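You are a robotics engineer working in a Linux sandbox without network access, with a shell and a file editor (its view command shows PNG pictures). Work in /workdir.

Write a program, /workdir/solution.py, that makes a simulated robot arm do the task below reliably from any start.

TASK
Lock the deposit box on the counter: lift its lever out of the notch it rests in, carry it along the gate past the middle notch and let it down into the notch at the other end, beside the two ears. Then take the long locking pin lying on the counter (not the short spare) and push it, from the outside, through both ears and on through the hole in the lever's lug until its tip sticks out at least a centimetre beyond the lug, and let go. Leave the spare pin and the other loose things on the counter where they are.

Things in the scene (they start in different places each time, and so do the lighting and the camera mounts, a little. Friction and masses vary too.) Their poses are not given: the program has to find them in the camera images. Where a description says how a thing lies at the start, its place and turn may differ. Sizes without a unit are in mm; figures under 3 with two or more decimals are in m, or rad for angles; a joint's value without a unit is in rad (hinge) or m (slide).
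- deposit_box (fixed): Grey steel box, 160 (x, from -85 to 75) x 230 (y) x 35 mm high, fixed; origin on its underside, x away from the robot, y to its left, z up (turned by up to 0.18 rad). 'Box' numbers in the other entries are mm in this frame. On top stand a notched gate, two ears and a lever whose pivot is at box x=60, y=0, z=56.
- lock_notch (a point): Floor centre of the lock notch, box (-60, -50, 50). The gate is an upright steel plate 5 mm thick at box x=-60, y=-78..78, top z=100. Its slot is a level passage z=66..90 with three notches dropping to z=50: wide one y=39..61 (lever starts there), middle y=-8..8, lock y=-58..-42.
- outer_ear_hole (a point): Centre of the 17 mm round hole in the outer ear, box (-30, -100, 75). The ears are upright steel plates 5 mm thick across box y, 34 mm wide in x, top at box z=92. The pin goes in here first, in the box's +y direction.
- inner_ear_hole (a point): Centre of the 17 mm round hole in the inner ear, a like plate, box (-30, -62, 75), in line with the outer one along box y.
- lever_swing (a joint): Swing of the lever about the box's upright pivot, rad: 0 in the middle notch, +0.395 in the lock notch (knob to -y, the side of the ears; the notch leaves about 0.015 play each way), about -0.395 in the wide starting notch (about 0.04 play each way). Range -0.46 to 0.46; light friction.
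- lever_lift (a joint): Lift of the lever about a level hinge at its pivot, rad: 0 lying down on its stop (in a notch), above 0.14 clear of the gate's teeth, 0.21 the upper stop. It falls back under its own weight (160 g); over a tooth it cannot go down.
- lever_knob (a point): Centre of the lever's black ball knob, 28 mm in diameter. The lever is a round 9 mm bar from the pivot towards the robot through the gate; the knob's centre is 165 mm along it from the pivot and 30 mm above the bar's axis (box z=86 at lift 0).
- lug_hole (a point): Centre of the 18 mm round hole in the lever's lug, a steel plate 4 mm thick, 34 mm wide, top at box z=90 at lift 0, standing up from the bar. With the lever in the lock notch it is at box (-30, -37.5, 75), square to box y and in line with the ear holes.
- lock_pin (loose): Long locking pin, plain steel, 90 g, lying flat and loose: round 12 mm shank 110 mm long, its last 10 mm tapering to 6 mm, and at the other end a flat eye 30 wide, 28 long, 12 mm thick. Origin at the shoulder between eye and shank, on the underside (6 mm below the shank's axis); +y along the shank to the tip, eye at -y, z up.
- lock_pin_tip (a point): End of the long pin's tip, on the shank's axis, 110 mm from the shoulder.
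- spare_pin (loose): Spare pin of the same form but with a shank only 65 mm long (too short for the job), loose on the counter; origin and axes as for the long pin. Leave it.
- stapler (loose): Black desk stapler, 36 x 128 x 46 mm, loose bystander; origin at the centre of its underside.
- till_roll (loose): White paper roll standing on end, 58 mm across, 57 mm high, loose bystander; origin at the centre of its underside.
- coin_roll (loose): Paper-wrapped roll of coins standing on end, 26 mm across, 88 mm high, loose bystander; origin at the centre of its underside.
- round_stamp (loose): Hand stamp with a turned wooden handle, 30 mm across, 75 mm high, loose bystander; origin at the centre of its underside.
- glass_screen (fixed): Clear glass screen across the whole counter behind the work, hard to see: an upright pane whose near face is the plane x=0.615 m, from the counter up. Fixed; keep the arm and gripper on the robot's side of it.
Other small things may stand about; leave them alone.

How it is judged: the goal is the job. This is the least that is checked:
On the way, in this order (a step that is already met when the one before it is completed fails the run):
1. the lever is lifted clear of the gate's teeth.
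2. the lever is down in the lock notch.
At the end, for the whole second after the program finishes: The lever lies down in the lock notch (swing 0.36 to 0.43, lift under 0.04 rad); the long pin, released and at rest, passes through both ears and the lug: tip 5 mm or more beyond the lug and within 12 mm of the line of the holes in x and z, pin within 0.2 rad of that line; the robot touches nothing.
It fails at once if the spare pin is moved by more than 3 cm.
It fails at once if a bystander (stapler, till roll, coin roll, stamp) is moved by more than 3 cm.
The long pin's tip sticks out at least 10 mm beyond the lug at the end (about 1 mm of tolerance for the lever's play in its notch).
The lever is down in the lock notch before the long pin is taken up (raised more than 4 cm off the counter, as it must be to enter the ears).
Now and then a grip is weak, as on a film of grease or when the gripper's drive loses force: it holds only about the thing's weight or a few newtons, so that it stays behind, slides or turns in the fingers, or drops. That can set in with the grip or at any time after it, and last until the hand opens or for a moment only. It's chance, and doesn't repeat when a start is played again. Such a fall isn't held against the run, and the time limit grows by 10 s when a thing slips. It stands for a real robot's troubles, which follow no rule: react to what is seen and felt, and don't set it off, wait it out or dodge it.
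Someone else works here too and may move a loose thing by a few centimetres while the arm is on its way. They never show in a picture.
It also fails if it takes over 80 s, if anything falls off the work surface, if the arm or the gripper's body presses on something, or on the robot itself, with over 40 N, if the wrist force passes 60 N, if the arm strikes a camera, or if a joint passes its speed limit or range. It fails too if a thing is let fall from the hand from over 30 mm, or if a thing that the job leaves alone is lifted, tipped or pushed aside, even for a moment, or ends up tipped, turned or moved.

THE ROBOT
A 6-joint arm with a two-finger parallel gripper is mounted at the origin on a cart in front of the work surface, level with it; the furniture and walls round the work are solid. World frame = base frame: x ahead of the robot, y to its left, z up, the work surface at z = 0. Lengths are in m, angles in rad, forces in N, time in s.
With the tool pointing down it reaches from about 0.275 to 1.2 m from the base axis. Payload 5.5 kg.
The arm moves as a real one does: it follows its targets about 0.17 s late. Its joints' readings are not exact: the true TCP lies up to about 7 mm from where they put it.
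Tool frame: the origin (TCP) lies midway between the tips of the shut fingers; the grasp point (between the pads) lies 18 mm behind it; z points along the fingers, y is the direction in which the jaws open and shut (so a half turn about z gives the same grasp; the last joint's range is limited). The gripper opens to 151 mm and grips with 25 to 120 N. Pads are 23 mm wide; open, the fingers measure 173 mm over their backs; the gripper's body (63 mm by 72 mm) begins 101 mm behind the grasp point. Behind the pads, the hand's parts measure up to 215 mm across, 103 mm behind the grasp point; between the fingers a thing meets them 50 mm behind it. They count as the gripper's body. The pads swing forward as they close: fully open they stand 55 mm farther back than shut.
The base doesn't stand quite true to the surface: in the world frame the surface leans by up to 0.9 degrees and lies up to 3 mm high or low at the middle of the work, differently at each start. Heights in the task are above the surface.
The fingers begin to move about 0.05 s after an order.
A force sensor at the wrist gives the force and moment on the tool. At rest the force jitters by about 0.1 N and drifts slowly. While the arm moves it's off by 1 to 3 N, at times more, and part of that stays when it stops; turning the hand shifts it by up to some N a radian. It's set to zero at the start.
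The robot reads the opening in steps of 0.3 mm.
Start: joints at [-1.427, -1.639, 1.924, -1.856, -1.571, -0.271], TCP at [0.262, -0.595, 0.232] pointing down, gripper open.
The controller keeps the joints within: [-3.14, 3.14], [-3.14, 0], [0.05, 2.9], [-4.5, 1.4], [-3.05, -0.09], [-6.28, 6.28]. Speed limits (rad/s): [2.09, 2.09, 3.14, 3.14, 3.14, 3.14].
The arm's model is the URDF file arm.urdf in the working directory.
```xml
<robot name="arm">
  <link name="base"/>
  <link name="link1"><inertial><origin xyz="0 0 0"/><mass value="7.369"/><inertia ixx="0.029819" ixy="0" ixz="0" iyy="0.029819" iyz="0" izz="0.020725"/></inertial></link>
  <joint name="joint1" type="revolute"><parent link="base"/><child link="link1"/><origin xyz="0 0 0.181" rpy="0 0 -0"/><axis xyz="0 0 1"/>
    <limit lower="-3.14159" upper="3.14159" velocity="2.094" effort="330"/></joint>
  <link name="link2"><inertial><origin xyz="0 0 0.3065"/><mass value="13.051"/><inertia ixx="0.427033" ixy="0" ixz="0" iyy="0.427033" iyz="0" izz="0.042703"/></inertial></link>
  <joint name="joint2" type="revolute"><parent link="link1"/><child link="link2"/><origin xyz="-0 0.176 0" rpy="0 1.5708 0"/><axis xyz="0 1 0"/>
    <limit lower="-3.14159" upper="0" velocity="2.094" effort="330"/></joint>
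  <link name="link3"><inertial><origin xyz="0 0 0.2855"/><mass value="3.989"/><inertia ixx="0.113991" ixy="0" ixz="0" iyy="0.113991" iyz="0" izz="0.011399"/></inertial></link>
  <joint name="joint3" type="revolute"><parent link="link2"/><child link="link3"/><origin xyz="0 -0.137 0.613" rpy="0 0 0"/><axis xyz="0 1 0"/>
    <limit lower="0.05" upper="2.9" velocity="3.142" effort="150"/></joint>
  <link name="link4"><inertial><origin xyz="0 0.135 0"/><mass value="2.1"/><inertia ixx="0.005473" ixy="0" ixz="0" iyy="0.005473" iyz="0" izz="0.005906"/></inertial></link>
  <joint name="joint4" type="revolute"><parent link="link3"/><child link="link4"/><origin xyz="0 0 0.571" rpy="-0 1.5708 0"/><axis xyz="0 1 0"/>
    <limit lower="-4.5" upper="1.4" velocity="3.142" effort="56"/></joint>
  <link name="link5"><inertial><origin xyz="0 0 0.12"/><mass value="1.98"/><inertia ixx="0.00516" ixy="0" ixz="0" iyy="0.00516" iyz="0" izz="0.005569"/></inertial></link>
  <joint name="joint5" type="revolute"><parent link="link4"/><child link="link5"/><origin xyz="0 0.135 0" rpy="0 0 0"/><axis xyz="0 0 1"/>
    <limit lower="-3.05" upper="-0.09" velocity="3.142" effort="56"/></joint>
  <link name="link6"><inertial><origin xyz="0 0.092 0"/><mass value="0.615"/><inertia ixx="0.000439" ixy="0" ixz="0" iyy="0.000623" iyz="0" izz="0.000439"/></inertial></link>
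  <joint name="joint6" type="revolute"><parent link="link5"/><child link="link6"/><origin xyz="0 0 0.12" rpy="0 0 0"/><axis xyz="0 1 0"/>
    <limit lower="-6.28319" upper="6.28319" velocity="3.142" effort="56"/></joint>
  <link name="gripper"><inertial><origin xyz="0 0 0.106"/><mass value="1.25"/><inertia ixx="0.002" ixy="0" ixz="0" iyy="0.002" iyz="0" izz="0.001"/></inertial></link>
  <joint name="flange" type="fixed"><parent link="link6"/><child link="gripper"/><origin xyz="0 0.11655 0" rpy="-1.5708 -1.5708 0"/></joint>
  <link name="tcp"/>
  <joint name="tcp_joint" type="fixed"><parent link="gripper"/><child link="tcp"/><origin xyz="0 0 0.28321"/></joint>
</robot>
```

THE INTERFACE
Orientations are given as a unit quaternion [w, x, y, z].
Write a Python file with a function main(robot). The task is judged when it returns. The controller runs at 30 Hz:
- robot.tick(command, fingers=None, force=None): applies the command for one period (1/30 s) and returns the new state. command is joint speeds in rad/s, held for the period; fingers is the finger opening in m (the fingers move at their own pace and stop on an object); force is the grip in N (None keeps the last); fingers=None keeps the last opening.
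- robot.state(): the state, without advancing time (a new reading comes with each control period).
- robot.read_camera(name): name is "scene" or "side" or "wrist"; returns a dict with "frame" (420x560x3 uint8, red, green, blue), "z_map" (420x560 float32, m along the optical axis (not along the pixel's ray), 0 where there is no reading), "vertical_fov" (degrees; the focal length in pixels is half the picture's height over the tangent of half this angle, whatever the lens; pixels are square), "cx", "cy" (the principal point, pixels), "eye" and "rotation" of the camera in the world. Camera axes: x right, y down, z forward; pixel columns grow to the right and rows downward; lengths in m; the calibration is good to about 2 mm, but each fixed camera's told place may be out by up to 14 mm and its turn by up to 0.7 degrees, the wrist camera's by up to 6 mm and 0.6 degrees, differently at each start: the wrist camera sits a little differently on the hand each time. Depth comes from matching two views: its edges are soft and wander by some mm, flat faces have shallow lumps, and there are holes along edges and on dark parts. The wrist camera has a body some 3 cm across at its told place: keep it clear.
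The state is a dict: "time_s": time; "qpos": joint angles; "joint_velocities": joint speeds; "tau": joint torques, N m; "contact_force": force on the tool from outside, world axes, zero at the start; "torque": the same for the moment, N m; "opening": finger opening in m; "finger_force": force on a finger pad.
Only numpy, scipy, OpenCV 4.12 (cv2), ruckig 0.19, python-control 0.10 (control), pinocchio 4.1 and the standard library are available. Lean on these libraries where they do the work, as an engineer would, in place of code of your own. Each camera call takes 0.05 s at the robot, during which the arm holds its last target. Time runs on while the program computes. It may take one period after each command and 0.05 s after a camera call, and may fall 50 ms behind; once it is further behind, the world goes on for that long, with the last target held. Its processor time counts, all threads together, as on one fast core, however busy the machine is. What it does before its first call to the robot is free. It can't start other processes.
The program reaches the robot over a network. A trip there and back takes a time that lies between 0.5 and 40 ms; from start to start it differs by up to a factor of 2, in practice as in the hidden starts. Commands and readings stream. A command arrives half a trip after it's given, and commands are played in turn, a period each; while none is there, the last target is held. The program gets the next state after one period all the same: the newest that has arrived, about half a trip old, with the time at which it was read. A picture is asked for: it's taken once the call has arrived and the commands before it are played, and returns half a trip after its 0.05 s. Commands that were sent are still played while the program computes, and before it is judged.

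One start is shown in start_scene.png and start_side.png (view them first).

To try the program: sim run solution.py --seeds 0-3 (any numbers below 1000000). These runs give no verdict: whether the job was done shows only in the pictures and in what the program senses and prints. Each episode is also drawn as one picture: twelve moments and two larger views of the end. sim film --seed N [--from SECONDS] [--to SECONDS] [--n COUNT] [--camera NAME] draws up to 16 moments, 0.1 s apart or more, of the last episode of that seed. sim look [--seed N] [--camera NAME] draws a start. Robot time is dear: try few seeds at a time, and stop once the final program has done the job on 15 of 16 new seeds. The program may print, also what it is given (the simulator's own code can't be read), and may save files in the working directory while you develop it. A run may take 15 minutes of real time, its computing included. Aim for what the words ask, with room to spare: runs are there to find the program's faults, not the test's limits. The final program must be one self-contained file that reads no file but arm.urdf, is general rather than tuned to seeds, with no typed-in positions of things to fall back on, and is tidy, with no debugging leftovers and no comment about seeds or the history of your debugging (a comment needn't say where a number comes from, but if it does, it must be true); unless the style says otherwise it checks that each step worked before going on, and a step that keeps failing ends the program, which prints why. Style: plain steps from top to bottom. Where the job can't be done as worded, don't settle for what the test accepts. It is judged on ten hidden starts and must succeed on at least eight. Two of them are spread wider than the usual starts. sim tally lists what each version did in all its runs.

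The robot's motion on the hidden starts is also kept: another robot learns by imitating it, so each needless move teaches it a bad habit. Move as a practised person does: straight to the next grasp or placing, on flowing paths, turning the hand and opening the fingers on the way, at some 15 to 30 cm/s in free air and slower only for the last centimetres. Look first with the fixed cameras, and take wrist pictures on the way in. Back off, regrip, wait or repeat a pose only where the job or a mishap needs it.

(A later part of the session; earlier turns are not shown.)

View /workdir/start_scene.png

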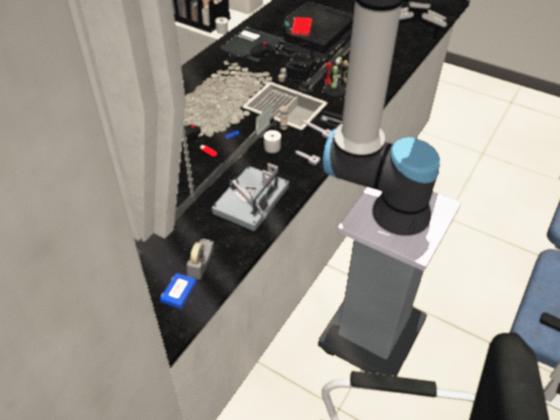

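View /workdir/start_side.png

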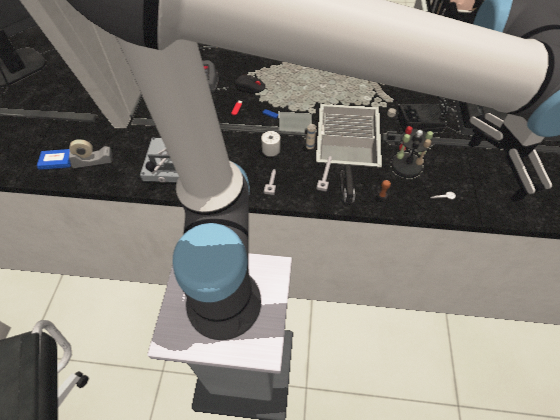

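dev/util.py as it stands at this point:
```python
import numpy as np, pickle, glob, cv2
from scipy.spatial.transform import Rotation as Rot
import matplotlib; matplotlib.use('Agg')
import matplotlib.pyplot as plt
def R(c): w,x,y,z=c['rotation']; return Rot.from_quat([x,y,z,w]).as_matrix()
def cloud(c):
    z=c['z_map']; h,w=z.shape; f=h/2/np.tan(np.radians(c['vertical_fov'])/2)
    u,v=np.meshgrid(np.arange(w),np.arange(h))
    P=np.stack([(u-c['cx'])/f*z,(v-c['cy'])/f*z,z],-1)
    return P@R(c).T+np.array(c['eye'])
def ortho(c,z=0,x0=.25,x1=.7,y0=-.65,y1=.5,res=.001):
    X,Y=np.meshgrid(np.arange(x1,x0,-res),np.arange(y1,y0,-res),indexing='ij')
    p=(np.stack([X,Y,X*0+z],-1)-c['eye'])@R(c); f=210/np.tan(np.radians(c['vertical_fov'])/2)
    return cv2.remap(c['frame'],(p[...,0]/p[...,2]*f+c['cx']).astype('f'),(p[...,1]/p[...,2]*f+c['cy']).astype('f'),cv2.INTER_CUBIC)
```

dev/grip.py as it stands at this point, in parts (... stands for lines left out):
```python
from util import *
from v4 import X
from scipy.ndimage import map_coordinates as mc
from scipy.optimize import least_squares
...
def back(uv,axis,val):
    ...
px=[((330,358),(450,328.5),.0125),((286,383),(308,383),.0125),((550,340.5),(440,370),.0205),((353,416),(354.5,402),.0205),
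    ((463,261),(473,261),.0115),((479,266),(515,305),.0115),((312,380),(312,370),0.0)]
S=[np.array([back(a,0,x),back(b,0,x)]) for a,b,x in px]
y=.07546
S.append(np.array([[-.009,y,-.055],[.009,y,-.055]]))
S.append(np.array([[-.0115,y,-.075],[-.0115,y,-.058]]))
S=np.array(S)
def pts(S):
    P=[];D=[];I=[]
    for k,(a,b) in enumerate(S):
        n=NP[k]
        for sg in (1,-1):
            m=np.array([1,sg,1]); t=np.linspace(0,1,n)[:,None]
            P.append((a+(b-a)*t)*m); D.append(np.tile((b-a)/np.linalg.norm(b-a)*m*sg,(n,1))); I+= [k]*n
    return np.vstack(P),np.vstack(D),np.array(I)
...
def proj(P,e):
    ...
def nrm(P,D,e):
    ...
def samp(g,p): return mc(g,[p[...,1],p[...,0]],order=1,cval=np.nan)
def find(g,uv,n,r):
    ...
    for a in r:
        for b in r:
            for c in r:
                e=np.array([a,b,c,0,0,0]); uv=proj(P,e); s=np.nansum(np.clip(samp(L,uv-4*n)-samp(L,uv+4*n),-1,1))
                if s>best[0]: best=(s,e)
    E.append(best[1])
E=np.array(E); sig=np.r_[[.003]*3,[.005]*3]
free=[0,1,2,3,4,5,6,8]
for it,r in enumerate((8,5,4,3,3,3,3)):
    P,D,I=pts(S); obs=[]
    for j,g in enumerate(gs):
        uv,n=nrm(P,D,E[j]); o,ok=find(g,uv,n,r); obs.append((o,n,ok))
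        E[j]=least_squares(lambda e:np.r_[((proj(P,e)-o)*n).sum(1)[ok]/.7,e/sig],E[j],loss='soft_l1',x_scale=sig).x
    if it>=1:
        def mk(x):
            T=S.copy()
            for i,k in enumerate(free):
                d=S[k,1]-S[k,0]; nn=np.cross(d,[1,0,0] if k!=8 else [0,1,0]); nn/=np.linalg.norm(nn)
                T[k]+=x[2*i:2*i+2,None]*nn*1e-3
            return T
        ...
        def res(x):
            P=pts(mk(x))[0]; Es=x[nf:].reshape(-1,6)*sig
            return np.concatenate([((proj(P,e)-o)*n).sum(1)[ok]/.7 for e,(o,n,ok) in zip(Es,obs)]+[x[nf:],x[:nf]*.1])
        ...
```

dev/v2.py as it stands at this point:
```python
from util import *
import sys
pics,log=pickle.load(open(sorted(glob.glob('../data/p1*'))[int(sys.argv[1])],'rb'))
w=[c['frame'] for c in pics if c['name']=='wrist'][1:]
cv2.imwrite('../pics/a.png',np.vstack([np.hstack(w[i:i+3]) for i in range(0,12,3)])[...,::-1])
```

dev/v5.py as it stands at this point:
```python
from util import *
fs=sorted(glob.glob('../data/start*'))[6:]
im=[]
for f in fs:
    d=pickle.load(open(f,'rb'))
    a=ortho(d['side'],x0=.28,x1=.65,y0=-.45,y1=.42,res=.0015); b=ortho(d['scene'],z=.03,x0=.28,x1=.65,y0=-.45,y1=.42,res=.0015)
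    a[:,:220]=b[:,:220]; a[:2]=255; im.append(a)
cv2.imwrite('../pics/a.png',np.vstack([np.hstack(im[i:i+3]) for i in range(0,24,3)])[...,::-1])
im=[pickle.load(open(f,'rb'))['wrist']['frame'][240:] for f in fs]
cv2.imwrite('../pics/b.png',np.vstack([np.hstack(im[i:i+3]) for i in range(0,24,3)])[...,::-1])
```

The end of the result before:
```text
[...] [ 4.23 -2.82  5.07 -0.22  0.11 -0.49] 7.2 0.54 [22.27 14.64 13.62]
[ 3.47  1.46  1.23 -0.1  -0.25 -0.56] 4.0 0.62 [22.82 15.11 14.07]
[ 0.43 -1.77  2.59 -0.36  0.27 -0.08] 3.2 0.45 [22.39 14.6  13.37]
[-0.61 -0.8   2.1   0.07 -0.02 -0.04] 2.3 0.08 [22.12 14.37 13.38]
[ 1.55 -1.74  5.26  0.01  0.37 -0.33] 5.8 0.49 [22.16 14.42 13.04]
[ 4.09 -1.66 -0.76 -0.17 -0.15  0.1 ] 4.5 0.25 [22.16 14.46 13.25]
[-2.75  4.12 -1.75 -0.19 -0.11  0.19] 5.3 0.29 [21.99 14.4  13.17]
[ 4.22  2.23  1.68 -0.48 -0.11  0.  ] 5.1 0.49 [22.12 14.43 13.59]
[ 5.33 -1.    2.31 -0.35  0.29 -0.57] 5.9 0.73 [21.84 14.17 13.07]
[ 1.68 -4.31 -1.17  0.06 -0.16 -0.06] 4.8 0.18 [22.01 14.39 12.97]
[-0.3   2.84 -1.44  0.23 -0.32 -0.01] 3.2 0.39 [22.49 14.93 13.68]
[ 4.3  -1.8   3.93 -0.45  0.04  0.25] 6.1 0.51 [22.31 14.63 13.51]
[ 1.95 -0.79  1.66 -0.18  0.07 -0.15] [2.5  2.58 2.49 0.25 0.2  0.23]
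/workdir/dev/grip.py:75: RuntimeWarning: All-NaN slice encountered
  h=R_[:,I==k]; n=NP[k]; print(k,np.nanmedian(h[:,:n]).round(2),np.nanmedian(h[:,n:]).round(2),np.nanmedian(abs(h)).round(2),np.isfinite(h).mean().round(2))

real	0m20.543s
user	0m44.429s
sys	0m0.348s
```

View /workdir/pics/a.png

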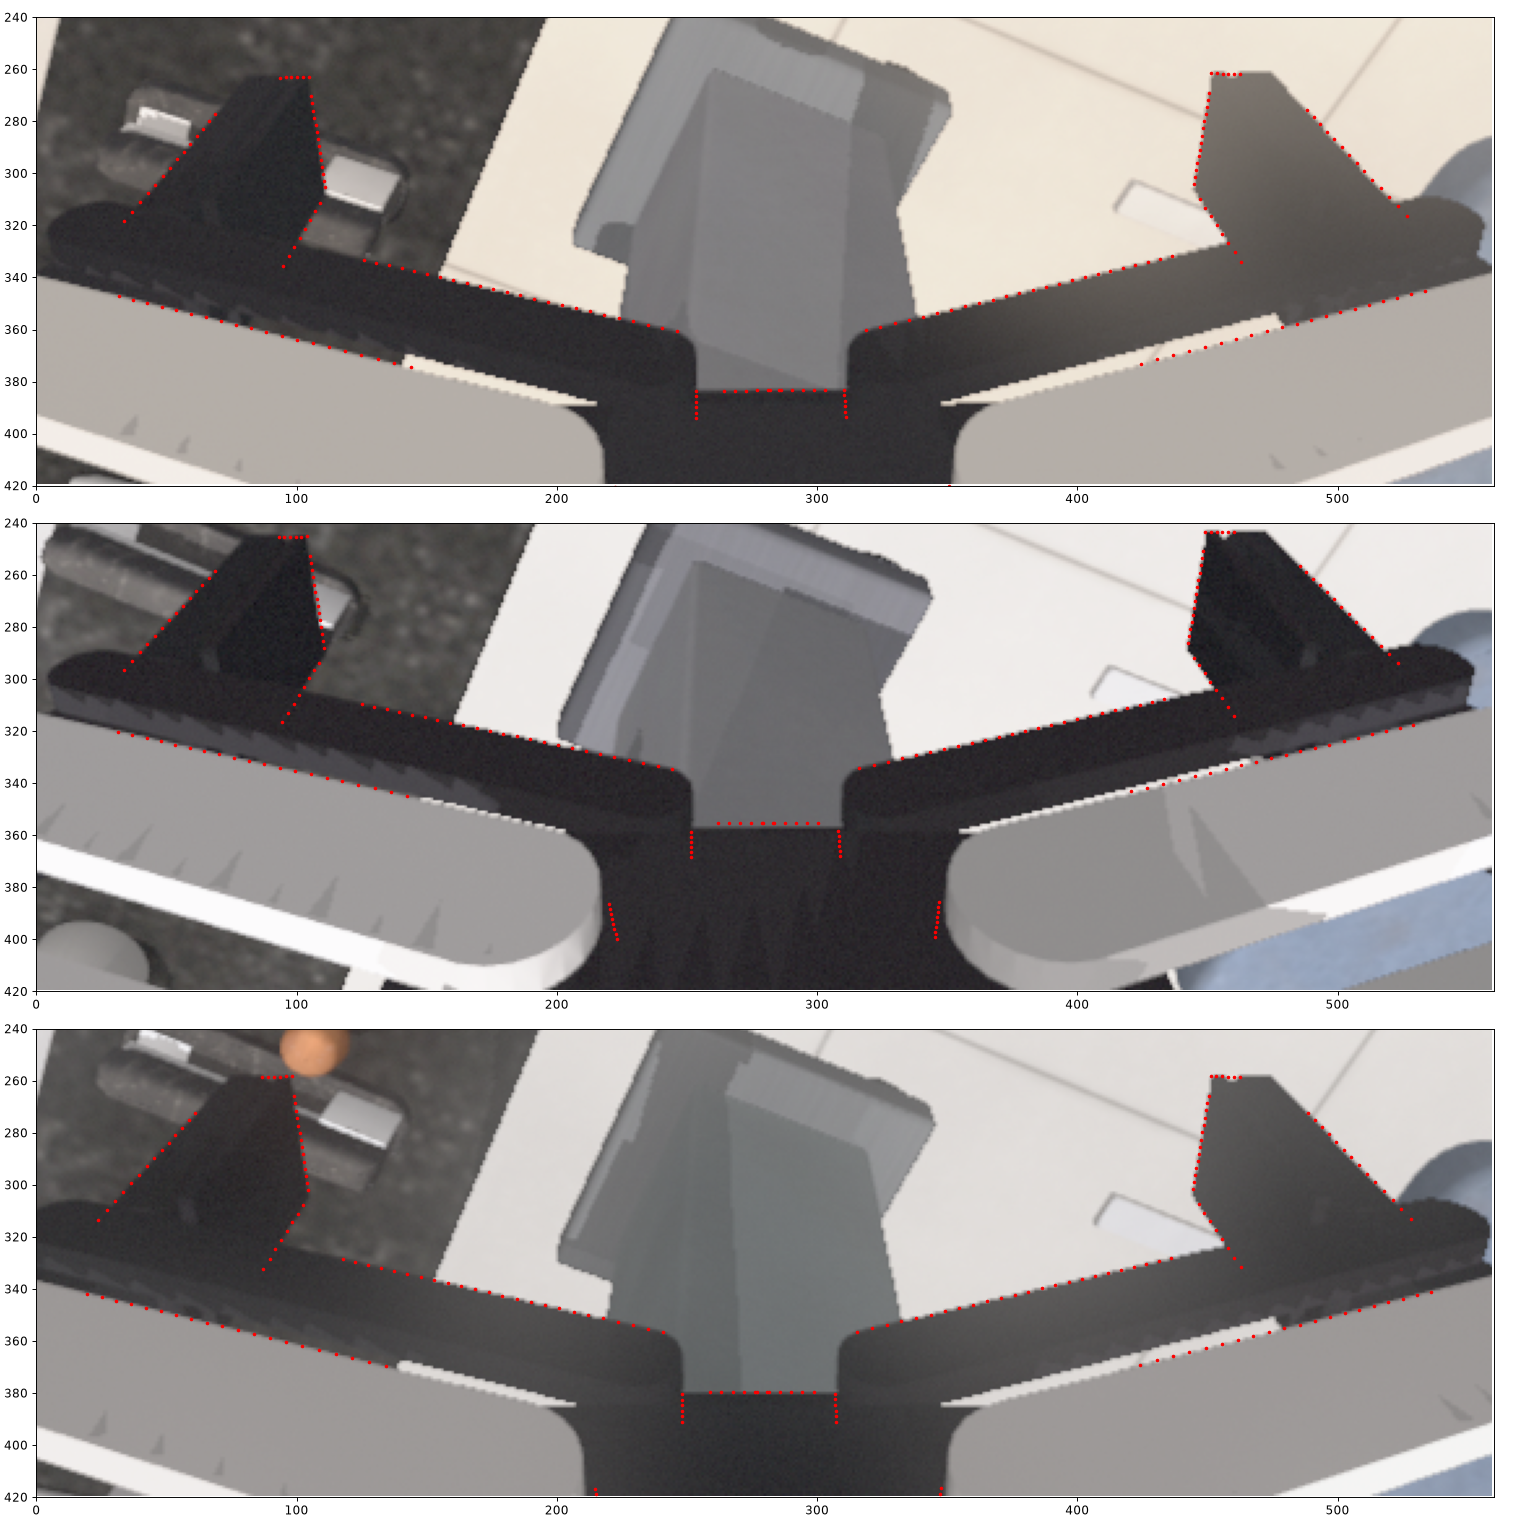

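```bash
cd /workdir/dev; python3 - <<'E'
s=open('grip.py').read()
s=s.replace("def pts(S):","""S=np.array([[12.6,14,-117.3,12.6,58,-102.7],[12.6,.5,-127.5,12.6,6,-127.5],[20.3,74,-121,20.3,46,-130],[20.3,14.5,-143,20.3,15.2,-140.5],
[11.5,82.5,-56.5,11.5,85,-56.5],[11.5,86.7,-62,11.5,86.8,-88],[12.6,9,-126,12.6,9,-123.5],[-9,75.46,-56.7,9,75.46,-56.7],[-11.5,75.46,-69,-11.5,75.46,-59]]).reshape(-1,2,3)/1e3
def pts(S):""",1)
s=s.replace("free=[0,1,2,3,4,5,6,8]","free=[0,1,2,3,4,5,6,7,8]").replace("[1,0,0] if k!=8 else [0,1,0]","[1,0,0] if k<7 else [0,1,0]")
s=s.replace("T[k]+=x[2*i:2*i+2,None]*nn*1e-3","T[k]+=(x[2*i:2*i+2,None] if k in(0,2,3,5) else x[2*i])*nn*1e-3\n                if k==1: T[k]+=x[2*i+1]*np.array([-1,0,1.1])*1e-3")
s=s.replace("[x[nf:],x[:nf]*.1]","[x[nf:],x[:nf]*.1,Es.mean(0)/sig*np.array([100,0,100,30,30,30])]")
open('grip.py','w').write(s)
E
python3 grip.py
```

View /workdir/pics/a.png

```text
[[  12.6    14.72 -119.46   12.6    58.69 -104.79]
 [   5.26    0.5  -122.      5.26    6.   -122.  ]
 [  20.3    74.51 -122.62   20.3    46.5  -131.56]
 [  20.3    14.5  -143.     20.3    15.2  -140.5 ]
 [  11.5    82.5   -57.59   11.5    85.    -57.59]
 [  11.5    84.81  -62.01   11.5    84.82  -88.01]
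 [  12.6     8.28 -126.     12.6     8.28 -123.5 ]
 [  -9.     75.46  -56.72    9.     75.46  -56.72]
 [ -12.     75.46  -69.    -12.     75.46  -59.  ]]
0 -0.05 0.04 0.17 0.88
1 0.01 0.0 0.06 1.0
2 -0.05 0.05 0.06 0.91
3 nan nan nan 0.0
4 -0.01 0.06 0.22 0.79
5 -0.13 0.16 0.16 0.79
6 0.05 0.1 0.27 1.0
7 -0.07 0.06 0.16 0.86
8 -0.11 0.16 0.16 0.82
[ 1.76  3.72  0.01 -0.1   0.05  0.11] 4.1 0.15 [20.21 12.4  10.91]
[ 2.3  -3.02  0.95 -0.45  0.12  0.06] 3.9 0.47 [20.31 12.59 11.53]
[-1.38 -1.01  1.23 -0.22  0.18 -0.06] 2.1 0.29 [20.54 12.92 11.7 ]
[ 3.86 -0.72 -1.41  0.35  0.08 -0.26] 4.2 0.44 [20.45 12.69 11.61]
[-1.48 -0.15 -5.92 -0.11  0.15  0.28] 6.1 0.34 [20.73 13.04 11.84]
[-4.37 -1.83 -3.93  0.13 -0.01 -0.28] 6.2 0.31 [20.35 12.7  11.58]
[ 0.84  2.19  0.32  0.37  0.04 -0.28] 2.4 0.46 [20.95 13.2  12.08]
[ 0.17 -2.34  1.18  0.14 -0.4  -0.02] 2.6 0.42 [20.69 13.01 11.33]
[-0.87 -2.3   3.22 -0.15  0.09  0.08] 4.1 0.2 [20.61 12.8  11.79]
[-1.08  2.17 -0.09  0.13  0.35  0.32] 2.4 0.49 [20.43 12.8  11.57]
[ 3.17  3.08 -3.65 -0.24  0.06  0.07] 5.7 0.26 [20.47 12.84 11.83]
[ 4.31 -0.78 -2.74  0.54  0.1  -0.02] 5.2 0.55 [20.66 12.94 11.85]
[-2.9  -0.58  2.42 -0.2   0.09 -0.23] 3.8 0.32 [20.63 13.   11.99]
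[ 0.37 -2.68  2.15  0.34 -0.42 -0.1 ] 3.5 0.55 [20.23 12.51 11.27]
[ 2.33 -2.28  0.47 -0.19 -0.14 -0.13] 3.3 0.27 [20.07 12.35 11.14]
[-2.51  4.6   1.86 -0.16  0.46 -0.13] 5.6 0.51 [20.48 12.75 11.1 ]
[-4.39  1.03  2.41  0.36  0.05 -0.32] 5.1 0.49 [20.2  12.55 11.35]
[ 2.14  1.03  2.31  0.21  0.12 -0.13] 3.3 0.28 [21.07 13.4  12.39]
[ 2.39 -1.44  3.36  0.09  0.07 -0.34] 4.4 0.36 [20.41 12.76 11.77]
[ 1.57  2.23 -0.45  0.07 -0.25 -0.48] 2.8 0.54 [20.93 13.35 12.15]
[-1.49 -0.77  0.8  -0.15  0.31  0.04] 1.9 0.35 [20.54 12.79 11.57]
[-2.49  0.57  0.37  0.39 -0.01  0.1 ] 2.6 0.4 [20.29 12.55 11.57]
[-0.04 -0.56  3.6   0.27  0.25 -0.2 ] 3.6 0.42 [20.42 12.66 11.18]
[ 2.4  -0.44 -2.39  0.08 -0.23  0.26] 3.4 0.36 [20.38 12.64 11.41]
[-4.48  4.04 -3.3  -0.2  -0.15  0.14] 6.9 0.29 [20.22 12.65 11.37]
[ 2.58  2.84  0.12 -0.34 -0.23  0.07] 3.8 0.41 [20.31 12.61 11.69]
[ 3.5  -0.11  0.67 -0.16  0.24 -0.46] 3.6 0.54 [19.95 12.27 11.11]
[-0.22 -2.74 -2.98  0.4  -0.11  0.13] 4.1 0.43 [20.22 12.59 11.4 ]
[-1.75  2.81 -2.89  0.23 -0.49 -0.03] 4.4 0.54 [20.8  13.23 11.8 ]
[ 2.67 -0.5   2.3  -0.16 -0.08  0.39] 3.6 0.43 [20.51 12.82 11.71]
[ 0.23  0.2  -0.    0.04  0.01 -0.05] [2.53 2.17 2.43 0.26 0.22 0.22]
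/workdir/dev/grip.py:78: RuntimeWarning: All-NaN slice encountered
  h=R_[:,I==k]; n=NP[k]; print(k,np.nanmedian(h[:,:n]).round(2),np.nanmedian(h[:,n:]).round(2),np.nanmedian(abs(h)).round(2),np.isfinite(h).mean().round(2))
```

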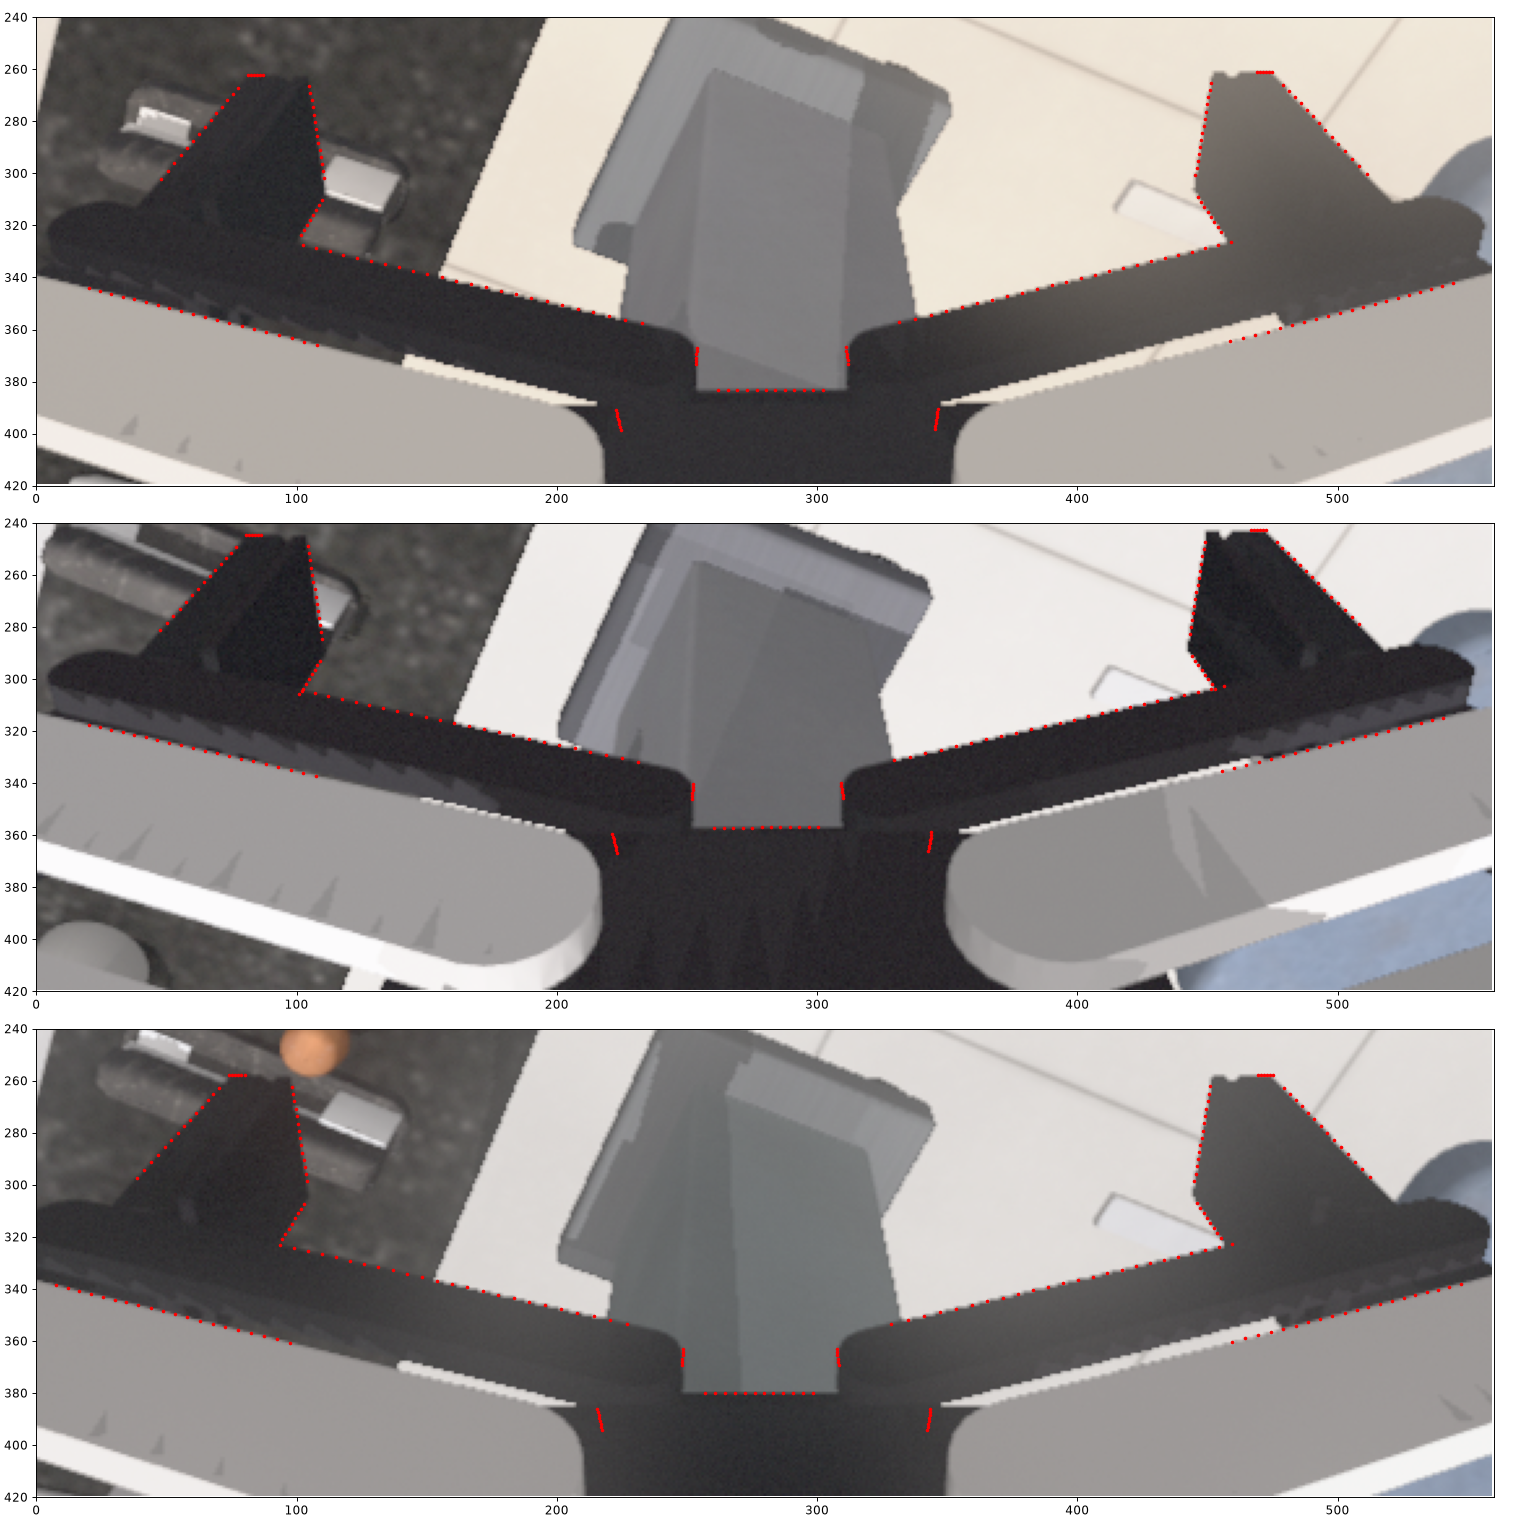

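```bash
cd /workdir/dev; cat > head.py <<'E'
"""Lock the deposit box: carry its lever to the lock notch, then push the long pin through ears and lug.

Frames (all with z up):
  hand: origin at the TCP, x towards the wrist camera, y along the jaws.
  box:  as in the task.
  pin:  origin at the shoulder on the shank's axis, x towards the tip.
"""
import cv2
import numpy as np
import pinocchio
from scipy.ndimage import map_coordinates
from scipy.spatial.transform import Rotation

cv2.setNumThreads(1)

MM = 0.001
DT = 1 / 30
GLASS_X = 0.615

BOX_LOW, BOX_HIGH = np.array([-85, -115, 0]) * MM, np.array([75, 115, 35]) * MM
PIVOT = np.array([60, 0, 56]) * MM
KNOB = np.array([-165, 0, 30]) * MM            # from the pivot, at no swing and no lift
KNOB_WIDTH = 28 * MM
LOCK_SWING, CLEAR_LIFT = 0.395, 0.18
OUTER_HOLE = np.array([-30, -100, 75]) * MM
LUG_FAR_FACE = 64.5 * MM                       # from the outer hole, along the line of the holes

SHANK_LENGTH, SHANK_RADIUS = 110 * MM, 6 * MM
EYE_LENGTH, EYE_WIDTH = 28 * MM, 30 * MM

# Straight pieces of the wide open gripper's outline as the wrist camera sees it (one side of the
# hand; the other is its mirror image): start, end, number of sample points. Measured from pictures.
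GRIPPER_OUTLINE = [
    ((12.6, -14.7, 119.5), (12.6, -58.7, 104.8), 24),   # inner link
    ((5.3, -0.5, 122.0), (5.3, -6.0, 122.0), 6),        # body between the links
    ((20.3, -74.5, 122.6), (20.3, -46.5, 131.55), 20),  # outer link
    ((12.6, -8.3, 126.0), (12.6, -8.3, 123.5), 5),      # root of the inner link
    ((11.5, -82.5, 57.6), (11.5, -85.0, 57.6), 5),      # finger tip
    ((11.5, -84.8, 62.0), (11.5, -84.8, 88.0), 14),     # back of the finger
    ((-9.0, -75.45, 56.7), (9.0, -75.45, 56.7), 14),    # end of the pad
    ((-12.0, -75.45, 69.0), (-12.0, -75.45, 59.0), 8),  # far side of the pad
]


class Failure(Exception):
    """The job can't go on."""


# ---------------------------------------------------------------- poses

def frame(position=(0, 0, 0), yaw=0.0, pitch=0.0, roll=0.0):
    pose = np.eye(4)
    pose[:3, :3] = pinocchio.rpy.rpyToMatrix(float(roll), float(pitch), float(yaw))
    pose[:3, 3] = position
    return pose


def coordinates(pose, near_yaw=0.0):
    """x, y, z, yaw, pitch and roll of a pose, with the yaw taken nearest to near_yaw."""
    roll, pitch, yaw = pinocchio.rpy.matrixToRpy(pose[:3, :3].copy())
    return np.r_[pose[:3, 3], near_yaw + (yaw - near_yaw + np.pi) % (2 * np.pi) - np.pi, pitch, roll]


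def apply(pose, points):
    return np.asarray(points) @ pose[:3, :3].T + pose[:3, 3]


def unit(vectors):
    return vectors / np.linalg.norm(vectors, axis=-1, keepdims=True)


def grid(*axes):
    return np.stack(np.meshgrid(*axes, indexing="ij"), -1).reshape(-1, len(axes))


inverse = np.linalg.inv


# ---------------------------------------------------------------- pictures

def sample(image, pixels, order=1):
    """The image's values at (column, row) positions; NaN outside it."""
    return map_coordinates(image, [pixels[..., 1], pixels[..., 0]], order=order, cval=np.nan)


class View:
    """A picture with its camera's pose and its depth, both corrected as far as known."""

    def __init__(self, shot, mount_fix=np.eye(4), depth_gain=1.0):
        w, x, y, z = shot["rotation"]
        told = frame(shot["eye"])
        told[:3, :3] = Rotation.from_quat([x, y, z, w]).as_matrix()
        self.pose = told @ mount_fix
        self.grey = cv2.cvtColor(shot["frame"], cv2.COLOR_RGB2GRAY).astype(np.float32)
        self.depth = np.where(shot["z_map"] > 0, shot["z_map"] * depth_gain, np.nan).astype(np.float32)
        self.focal = self.grey.shape[0] / 2 / np.tan(np.radians(shot["vertical_fov"]) / 2)
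        self.centre = np.array([shot["cx"], shot["cy"]])

    @property
    def eye(self):
        return self.pose[:3, 3]

    def project(self, points):
        """Pixels and depths of world points."""
        local = (points - self.eye) @ self.pose[:3, :3]
        return local[..., :2] / local[..., 2:] * self.focal + self.centre, local[..., 2]

    def seen_along(self, points):
        """The surface points that the camera sees in the direction of the given ones."""
        pixels, depth = self.project(points)
        return self.eye + (points - self.eye) * (sample(self.depth, pixels, 0) / depth)[..., None]

    def cloud(self, step):
        rows, columns = np.mgrid[:self.grey.shape[0]:step, :self.grey.shape[1]:step]
        rays = np.dstack([(np.dstack([columns, rows]) - self.centre) / self.focal, np.ones(rows.shape)])
        points = apply(self.pose, rays * self.depth[::step, ::step, None]).reshape(-1, 3)
        return points[np.isfinite(points[:, 2])]

    def from_above(self, image, plane, xs, ys):
        """The image redrawn on a grid in the z = 0 plane of a frame; NaN where it shows nothing."""
        to_camera = (inverse(self.pose) @ plane)[:3]
        lens = np.array([[self.focal, 0, self.centre[0]], [0, self.focal, self.centre[1]], [0, 0, 1]])
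        cells = np.array([[0, xs[1] - xs[0], xs[0]], [ys[1] - ys[0], 0, ys[0]], [0, 0, 0], [0, 0, 1]])
        return cv2.warpPerspective(image, lens @ to_camera @ cells, (len(ys), len(xs)),
                                   flags=cv2.INTER_LINEAR | cv2.WARP_INVERSE_MAP, borderValue=np.nan)


def outline(pieces):
    """Sample points and directions of straight pieces (start, end, count).

    Each piece runs so that, in the picture, its darker side lies to the right.
    """
    points = [np.linspace(start, end, count) for start, end, count in pieces]
    directions = [np.tile(unit(run[-1] - run[0]), (len(run), 1)) for run in points]
    return np.vstack(points), np.vstack(directions)


def edge_normals(view, pose, points, directions):
    """Pixels of outline points and the unit steps from there towards the darker side."""
    pixels = view.project(apply(pose, points))[0]
    along = unit(view.project(apply(pose, points + directions * MM))[0] - pixels)
    return pixels, along[:, ::-1] * [-1, 1]


def edge_offsets(view, pixels, normals, reach):
    """How far along each normal the clearest step from bright to dark lies; NaN if there is none."""
    steps = np.arange(-reach - 2, reach + 2.1, 0.5)
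    profile = sample(view.grey, pixels[:, None] + normals[:, None] * steps[:, None])
    drop, steps = np.nan_to_num(profile[:, :-4] - profile[:, 4:]).clip(0), steps[2:-2]
    contrast = drop / (np.nan_to_num(profile[:, 4:]) + 15)
    weight = drop * (abs(steps - steps[contrast.argmax(1), None]) <= 2)
    clear = (contrast.max(1) > 0.35) & np.isfinite(profile).all(1)
    return np.where(clear, (weight * steps).sum(1) / (weight.sum(1) + 1e-9), np.nan)


def fit_model(view, pose, spread, edges, tops=None, reaches=(8, 5, 3, 2), gain_spread=1e-5):
    """Refine a model's pose so that its outline meets the picture's edges and its tops the depth.

    spread: how far the first pose may be out, along and about the model's axes.
    edges: outline points and directions. tops: points on faces that look along the model's z.
    Returns the pose, the factor by which the depth must be scaled, and the number of matched edge points.
    """
    points, directions = edges
    stiffness = np.diag(1 / np.r_[spread, gain_spread] ** 2)
    moved = np.zeros(7)
    for reach in reaches:
        pixels, normals = edge_normals(view, pose, points, directions)
        offsets = edge_offsets(view, pixels, normals, reach)
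        depth = view.project(apply(pose, points))[1]
        pull = np.c_[normals * view.focal, -((pixels - view.centre) * normals).sum(1)] / depth[:, None]
        pull = pull @ view.pose[:3, :3].T @ pose[:3, :3]
        rows = np.c_[pull, np.cross(points, pull), np.zeros(len(points))] / 0.7
        errors = offsets / 0.7
        if tops is not None:
            seen = apply(inverse(pose), view.seen_along(apply(pose, tops)))
            drop = seen[:, 2] - apply(inverse(pose), view.eye)[2]
            up = np.tile([0, 0, 1.0], (len(tops), 1))
            rows = np.vstack([rows, np.c_[up, np.cross(seen, up), -drop] / MM])
            errors = np.r_[errors, (seen[:, 2] + drop * moved[6] - tops[:, 2]) / MM]
        rows, errors = rows[np.isfinite(errors)], errors[np.isfinite(errors)]
        step = np.zeros(7)
        for tolerance in (reach, reach / 2 + 0.5, 1.5, 1.5):
            weight = 1 / (1 + ((errors - rows @ step) / tolerance) ** 2) ** 2
            step = np.linalg.solve(rows.T * weight @ rows + stiffness, rows.T * weight @ errors - stiffness @ moved)
        moved += step
        pose = pose @ pinocchio.SE3(pinocchio.exp3(step[3:6]), step[:3]).homogeneous
    return pose, 1 + moved[6], int((abs(offsets) < 1.5).sum())


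def calibrate_mount(view, hand):
    """The correction to the wrist camera's told pose that puts the open gripper where it is seen."""
    mirror = np.array([1, -1, 1])
    pieces = [(np.array(start) * MM, np.array(end) * MM, count) for start, end, count in GRIPPER_OUTLINE]
    points, directions = outline(pieces + [(end * mirror, start * mirror, count) for start, end, count in pieces])
    normals = edge_normals(view, hand, points, directions)[1][::3]
    shifts = grid(*[np.arange(-7.5, 8, 1.5) * MM] * 3)
    pixels = view.project(apply(hand, points[::3] + shifts[:, None]))[0]
    shade = np.log(cv2.GaussianBlur(view.grey, (0, 0), 1.5) + 15)
    contrast = sample(shade, pixels - 4 * normals, 0) - sample(shade, pixels + 4 * normals, 0)
    rough = hand @ frame(shifts[np.nansum(contrast.clip(-1, 1), 1).argmax()])
    seen, _, matched = fit_model(view, rough, [5 * MM] * 3 + [0.005] * 3, (points, directions))
    if matched < 0.4 * len(points):
        raise Failure("the wrist camera does not show the gripper clearly enough to calibrate it")
    return inverse(view.pose) @ hand @ inverse(seen) @ view.pose


def counter_plane(view, expected=np.eye(4), band=25 * MM):
    """A frame in the counter's surface, with its axes near those of the world."""
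    points = view.cloud(6)
    points = points[(points[:, 0] > 0.3) & (points[:, 0] < GLASS_X) & (abs(apply(inverse(expected), points)[:, 2]) < band)]
    if len(points) < 100:
        return expected
    rows = np.c_[points[:, :2], np.ones(len(points))]
    errors = points[:, 2] - np.median(points[:, 2])
    for _ in range(6):
        weight = 1 / (1 + (errors / (2.5 * np.median(abs(errors)))) ** 2) ** 2
        slope_x, slope_y, height = plane = np.linalg.solve(rows.T * weight @ rows, rows.T * weight @ points[:, 2])
        errors = points[:, 2] - rows @ plane
    return frame((0, 0, height), 0, -slope_x, slope_y)


# ---------------------------------------------------------------- the box and its lever

def find_box(view):
    """Rough pose of the box: a raised, bright patch of its size with lower, darker counter round it."""
    cell = 4 * MM
    xs, ys = np.arange(0.24, 0.72, cell), np.arange(-0.7, 0.7, cell)
    counter = counter_plane(view, band=45 * MM)
    top = counter @ frame((0, 0, BOX_HIGH[2]))
    grey = np.nan_to_num(view.from_above(view.grey, top, xs, ys))
    seen = view.seen_along(apply(top, grid(xs, ys, [0])))
    height = apply(inverse(counter), seen)[:, 2].reshape(grey.shape)
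    bright = np.clip(grey / 40 - 1, 0, 1)
    likeness = np.where(np.isnan(height), bright / 2, bright * ((height > 15 * MM) & (height < 110 * MM)))
    offsets = grid(np.arange(-32, 33) * cell, np.arange(-40, 41) * cell, [0])
    half, best = (BOX_HIGH - BOX_LOW)[:2] / 2, (0.0, None)
    for yaw in np.arange(-0.32, 0.33, 0.04):
        outside = (abs(apply(frame(yaw=-yaw), offsets)[:, :2]) - half).max(1).reshape(65, 81)
        inner, rim = outside < 0, (outside > 0) & (outside < 20 * MM)
        score = cv2.filter2D(likeness, -1, inner / inner.sum() - 0.7 * rim / rim.sum(), borderType=cv2.BORDER_CONSTANT)
        row, column = np.unravel_index(score.argmax(), score.shape)
        if score.max() > best[0]:
            best = score.max(), frame((xs[row], ys[column], 0), yaw)
    if best[0] < 0.35:
        raise Failure("the deposit box is not to be seen")
    x, y, _, yaw = coordinates(counter @ best[1] @ frame(-(BOX_LOW + BOX_HIGH) / 2))[:4]
    return frame((x, y, 0), yaw)


def top_outline(low, high, level, eye, count):
    """Those edges of a block's top behind which the eye sees the background and not the block's side."""
    corners = np.array([(low[0], low[1], level), (high[0], low[1], level),
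                        (high[0], high[1], level), (low[0], high[1], level)])
    return [(0.94 * start + 0.06 * end, 0.06 * start + 0.94 * end, count)
            for start, end in zip(corners, np.roll(corners, -1, 0))
            if np.cross(unit(end - start), eye - start)[2] > -5 * MM]


def refine_box(view, box, spread, reaches, gain_spread=1e-5):
    """The box's pose from a wrist view, the depth's scale error and the number of matched edge points."""
    rounded_edge = BOX_HIGH[2] - 2 * MM
    edges = outline(top_outline(BOX_LOW, BOX_HIGH, rounded_edge, apply(inverse(box), view.eye), 40))
    lid = grid(np.linspace(-76, 66, 10) * MM, np.linspace(-106, 106, 14) * MM, [BOX_HIGH[2]])
    return fit_model(view, box, spread, edges, lid, reaches, gain_spread)


def lever_frame(swing, lift):
    return frame(PIVOT, swing, lift)


def find_lever(view, box):
    """Swing and lift of the lever: the pair for which bar and knob best explain the depth."""
    bar = np.linspace((-35, 0, 0), (-145, 0, 0), 16) * MM
    ring = np.linspace(0, 2 * np.pi, 8, endpoint=False)
    eye = apply(inverse(box), view.eye)

    def best_of(swings, lifts):
        pairs = grid(swings, lifts)
        turns = Rotation.from_euler("ZY", pairs).as_matrix()
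        knobs = PIVOT + turns @ KNOB
        facing = unit(eye - knobs)
        side = unit(np.cross(facing, [1, 0, 0]))
        cap = 0.8 * facing[:, None] + 0.6 * (side[:, None] * np.cos(ring)[:, None]
                                             + np.cross(facing, side)[:, None] * np.sin(ring)[:, None])
        ridge = PIVOT + bar @ turns.transpose(0, 2, 1) + [0, 0, 4 * MM]
        points = apply(box, np.concatenate([ridge, knobs[:, None] + cap * KNOB_WIDTH / 2], 1))
        misses = np.linalg.norm(view.seen_along(points) - points, axis=2)
        scores = np.nansum(1 / (1 + (misses / (3 * MM)) ** 2), 1)
        return *pairs[scores.argmax()], scores.max()

    swing, lift, _ = best_of(np.arange(-0.46, 0.47, 0.02), np.arange(0, 0.2, 0.03))
    swing, lift, score = best_of(swing + np.linspace(-0.024, 0.024, 13), lift + np.linspace(-0.024, 0.024, 9))
    if score < 5:
        raise Failure("the lever is not to be seen")
    return swing, max(lift, 0.0)
E
cat > t1.py <<'E'
from util import *
from head import *
import time
np.set_printoptions(suppress=True,precision=2,linewidth=150)
M=pinocchio.buildModelFromUrdf('../arm.urdf'); D=M.createData(); F=M.getFrameId('tcp')
def fk(q):
    pinocchio.framesForwardKinematics(M,D,q); return D.oMf[F].homogeneous@np.diag([1,-1,-1,1.])
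def show(T): return coordinates(T)*[1e3,1e3,1e3,57.3,57.3,57.3]
if __name__=='__main__':
  for f in sorted(glob.glob('../data/p1*')):
    pics,log=pickle.load(open(f,'rb')); w=[c for c in pics if c['name']=='wrist']
    t=time.time(); fix=calibrate_mount(View(w[0]),fk(w[0]['st']['qpos'])); t1=time.time(); box=find_box(View(pics[0])); print(show(fix),show(box),t1-t,time.time()-t1)
    box,g,n=refine_box(View(w[5],fix),box,[.02,.02,.01,.02,.02,.06],(30,20,10,5,3,2),.01)
    for k in range(4,12):
        t=time.time(); v=View(w[k],fix); b,g,n=refine_box(v,box,[.01,.01,.01,.02,.02,.02],(8,5,3,2),.01); t1=time.time()
        try: lv=np.round(find_lever(View(w[k],fix,g),b),3)
        except Failure: lv=None
        print(k,w[k]['tag'][0],show(b@frame(OUTER_HOLE)),round(g,4),n,lv,round(t1-t,3),round(time.time()-t1,3),show(counter_plane(View(w[k],fix,g)))[3:], apply(inverse(counter_plane(View(w[k],fix,g))),b[:3,3])[2].round(4))
  for f in sorted(glob.glob('../data/start*')):
    d=pickle.load(open(f,'rb')); print(show(calibrate_mount(View(d['wrist']),fk(d['state']['qpos']))),show(find_box(View(d['scene'])))[[0,1,3]])
E
OMP_NUM_THREADS=1 python3 t1.py
```

```text
[-2.97 -2.59  0.05  0.22  0.38  0.09] [436.97 251.26   0.   -11.46   0.     0.  ] 0.01792120933532715 0.05535769462585449
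4 m [417.03 144.1   83.98 -10.11  -0.12   0.03] 0.998 36 [-0.38  0.  ] 0.004 0.004 [ 0.   -0.34  0.01] 0.0
5 m [417.22 143.82  83.03 -10.12  -0.29   0.22] 1.0029 100 [-0.37  0.  ] 0.004 0.004 [ 0.   -0.49  0.18] 0.0003
6 s [417.41 144.47  83.42 -10.19  -0.25   0.25] 1.0039 91 [-0.37  0.  ] 0.004 0.004 [ 0.   -0.54  0.28] 0.0005
7 s [417.33 144.87  83.64 -10.17  -0.24   0.16] 1.0038 93 [-0.38  0.  ] 0.004 0.004 [ 0.   -0.52  0.28] 0.0002
8 s [417.08 144.9   83.59 -10.19  -0.33   0.35] 1.0037 81 [-0.38  0.  ] 0.004 0.004 [ 0.   -0.53  0.28] 0.0001
9 s [417.07 144.4   84.35 -10.11  -0.55   0.16] 0.999 67 [-0.38  0.  ] 0.004 0.004 [ 0.   -0.44  0.14] 0.0
10 m [416.39 143.44  81.97 -10.26  -0.44   0.44] 1.0046 78 [-0.38  0.  ] 0.004 0.004 [ 0.   -0.41  0.06] 0.0008
11 s [417.68 141.96  81.16 -10.13   0.23   0.57] 1.0045 58 None 0.004 0.004 [ 0.   -0.42 -0.09] 0.0011
[-0.73 -3.15 -2.67 -0.37 -0.23  0.05] [496.99 275.67   0.    -6.87   0.     0.  ] 0.013649463653564453 0.04999685287475586
4 m [461.91 151.38  82.06  -8.51  -0.36   0.17] 0.9987 31 [-0.36  0.  ] 0.003 0.003 [ 0.   -0.54  0.1 ] 0.0003
5 m [461.99 150.87  80.62  -8.59  -1.03   0.59] 1.003 76 [-0.39  0.  ] 0.004 0.003 [ 0.   -0.71  0.28] 0.0001
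6 s [462.76 151.31  80.68  -8.57  -0.54   0.29] 1.0066 67 [-0.38  0.  ] 0.004 0.003 [ 0.   -0.81  0.4 ] 0.0003
7 s [462.28 151.32  80.46  -8.6   -0.71   0.52] 1.0071 68 [-0.38  0.  ] 0.004 0.003 [ 0.   -0.74  0.38] 0.0005
8 s [461.82 151.61  81.14  -8.57  -1.06   0.49] 1.0065 55 [-0.38  0.01] 0.004 0.003 [ 0.   -0.82  0.39] 0.0005
9 s [462.04 150.95  82.29  -8.61  -0.67   0.39] 0.9995 55 [-0.4  0. ] 0.004 0.003 [ 0.   -0.71  0.25] -0.0
10 m [462.17 150.57  81.84  -8.18  -0.53   0.13] 0.9992 60 None 0.004 0.003 [ 0.   -0.64  0.21] -0.0005
11 s [461.92 149.29  78.02  -8.55  -0.56   0.46] 1.008 56 None 0.004 0.003 [ 0.   -0.58  0.13] 0.0009
[ 3.76 -1.65 -0.62  0.14  0.04  0.05] [428.67 292.89   0.     9.17  -0.     0.  ] 0.015324592590332031 0.05159616470336914
4 m [412.29 164.61  76.68   9.08   0.37  -0.3 ] 1.0025 58 [-0.4  0. ] 0.004 0.004 [ 0.    0.4  -0.49] 0.0003
5 m [413.76 164.04  78.83   9.15   0.43  -0.34] 1.0017 128 [-0.41  0.  ] 0.004 0.004 [ 0.    0.31 -0.34] 0.0006
6 s [413.92 164.26  79.07   9.13   0.24  -0.22] 1.0017 122 [-0.4  0. ] 0.005 0.003 [ 0.    0.24 -0.23] 0.0004
7 s [413.46 164.39  78.98   9.03   0.17  -0.07] 1.0019 116 [-0.42  0.  ] 0.004 0.004 [ 0.    0.23 -0.22] 0.0003
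8 s [412.02 164.74  79.82   9.09   0.42  -0.29] 1.0022 95 [-0.42  0.01] 0.004 0.003 [ 0.    0.23 -0.22] 0.0003
9 s [413.72 164.32  79.68   9.07   0.64  -0.38] 0.9998 74 [-0.41  0.  ] 0.004 0.004 [ 0.    0.31 -0.38] 0.0001
10 m [413.63 163.6   79.72   9.1    0.37  -0.52] 0.9987 70 [-0.38  0.  ] 0.004 0.004 [ 0.    0.37 -0.52] 0.0005
11 s [414.36 161.87  77.19   9.19   0.75  -0.22] 1.0017 47 None 0.005 0.004 [ 0.    0.29 -0.67] 0.0008
[ 3.76 -1.65 -0.62  0.14  0.04  0.05] [428.67 292.89   9.17]
[-2.97 -2.59  0.05  0.22  0.38  0.09] [436.97 251.26 -11.46]
[-1.01  0.78  1.64  0.03  0.22  0.15] [477.33 240.17   2.29]
[-0.73 -3.15 -2.67 -0.37 -0.23  0.05] [496.99 275.67  -6.87]
[-0.15  3.4  -4.97  0.3  -0.    0.1 ] [460.76 279.37  -6.88]
[-1.83  5.43 -2.05 -0.31 -0.02 -0.03] [521.15 203.95  -2.29]
[ 2.17 -0.89  0.06 -0.4  -0.24  0.04] [481.28 248.24   4.58]
[-2.4  -0.54  1.07 -0.07 -0.11 -0.38] [473.12 248.43   4.58]
[-2.3  -0.31  3.33  0.13  0.11  0.11] [476.99 207.88  -2.29]
[ 2.18  0.99  0.33  0.25 -0.24  0.32] [485.1  223.63  -6.88]
[ 3.16 -1.67 -4.52  0.16  0.18  0.05] [469.12 219.59  -6.88]
[-0.86 -2.97 -4.04 -0.22 -0.48  0.12] [485.19 147.26  -6.88]
[-0.6   1.83  3.37 -0.14  0.28  0.09] [481.36 239.17  -6.88]
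[-2.73 -0.84  1.94 -0.2  -0.26 -0.32] [473.18 215.65  -4.58]
[-2.29 -2.23 -0.36 -0.05  0.23 -0.1 ] [437.16 316.86   9.17]
[ 4.64  1.54  2.69 -0.07  0.19  0.4 ] [425.06 247.48  -9.17]
[ 1.    3.19  3.9  -0.44 -0.21  0.03] [469.21 239.98  -2.29]
[ 1.05 -2.88  1.39 -0.2  -0.17  0.1 ] [469.13 191.82  -2.29]
[-1.44 -3.54  2.29 -0.35  0.03  0.03] [465.2  195.36  -9.17]
[ 2.25 -1.25 -0.92 -0.47  0.1  -0.24] [481.01 295.52  -6.88]
[-0.78  1.12  1.34  0.09  0.13  0.31] [433.41 223.99   2.29]
[ 0.56  2.22  1.3  -0.05 -0.39 -0.  ] [485.06 279.65  -4.58]
[-0.64 -1.32  3.44 -0.3  -0.17  0.22] [485.19 215.35  -6.88]
[-0.46 -1.37 -3.05  0.21 -0.17 -0.24] [432.95 212.18   2.29]
[ 4.04  5.35 -1.4   0.2   0.13 -0.16] [449.16 312.11   0.  ]
[ 2.88 -2.47 -0.79  0.2   0.28 -0.24] [453.04 255.93   0.  ]
[-0.06 -3.6  -0.63 -0.37  0.3   0.2 ] [489.13 316.42   4.58]
[-2.79  1.32 -2.65 -0.03 -0.4  -0.1 ] [505.23 175.98  -2.29]
[ 2.78  2.76 -1.98 -0.12 -0.19 -0.46] [445.01 251.49  -6.88]
[-0.49 -3.45  1.2   0.42 -0.   -0.14] [473.43 271.51  -2.29]
```

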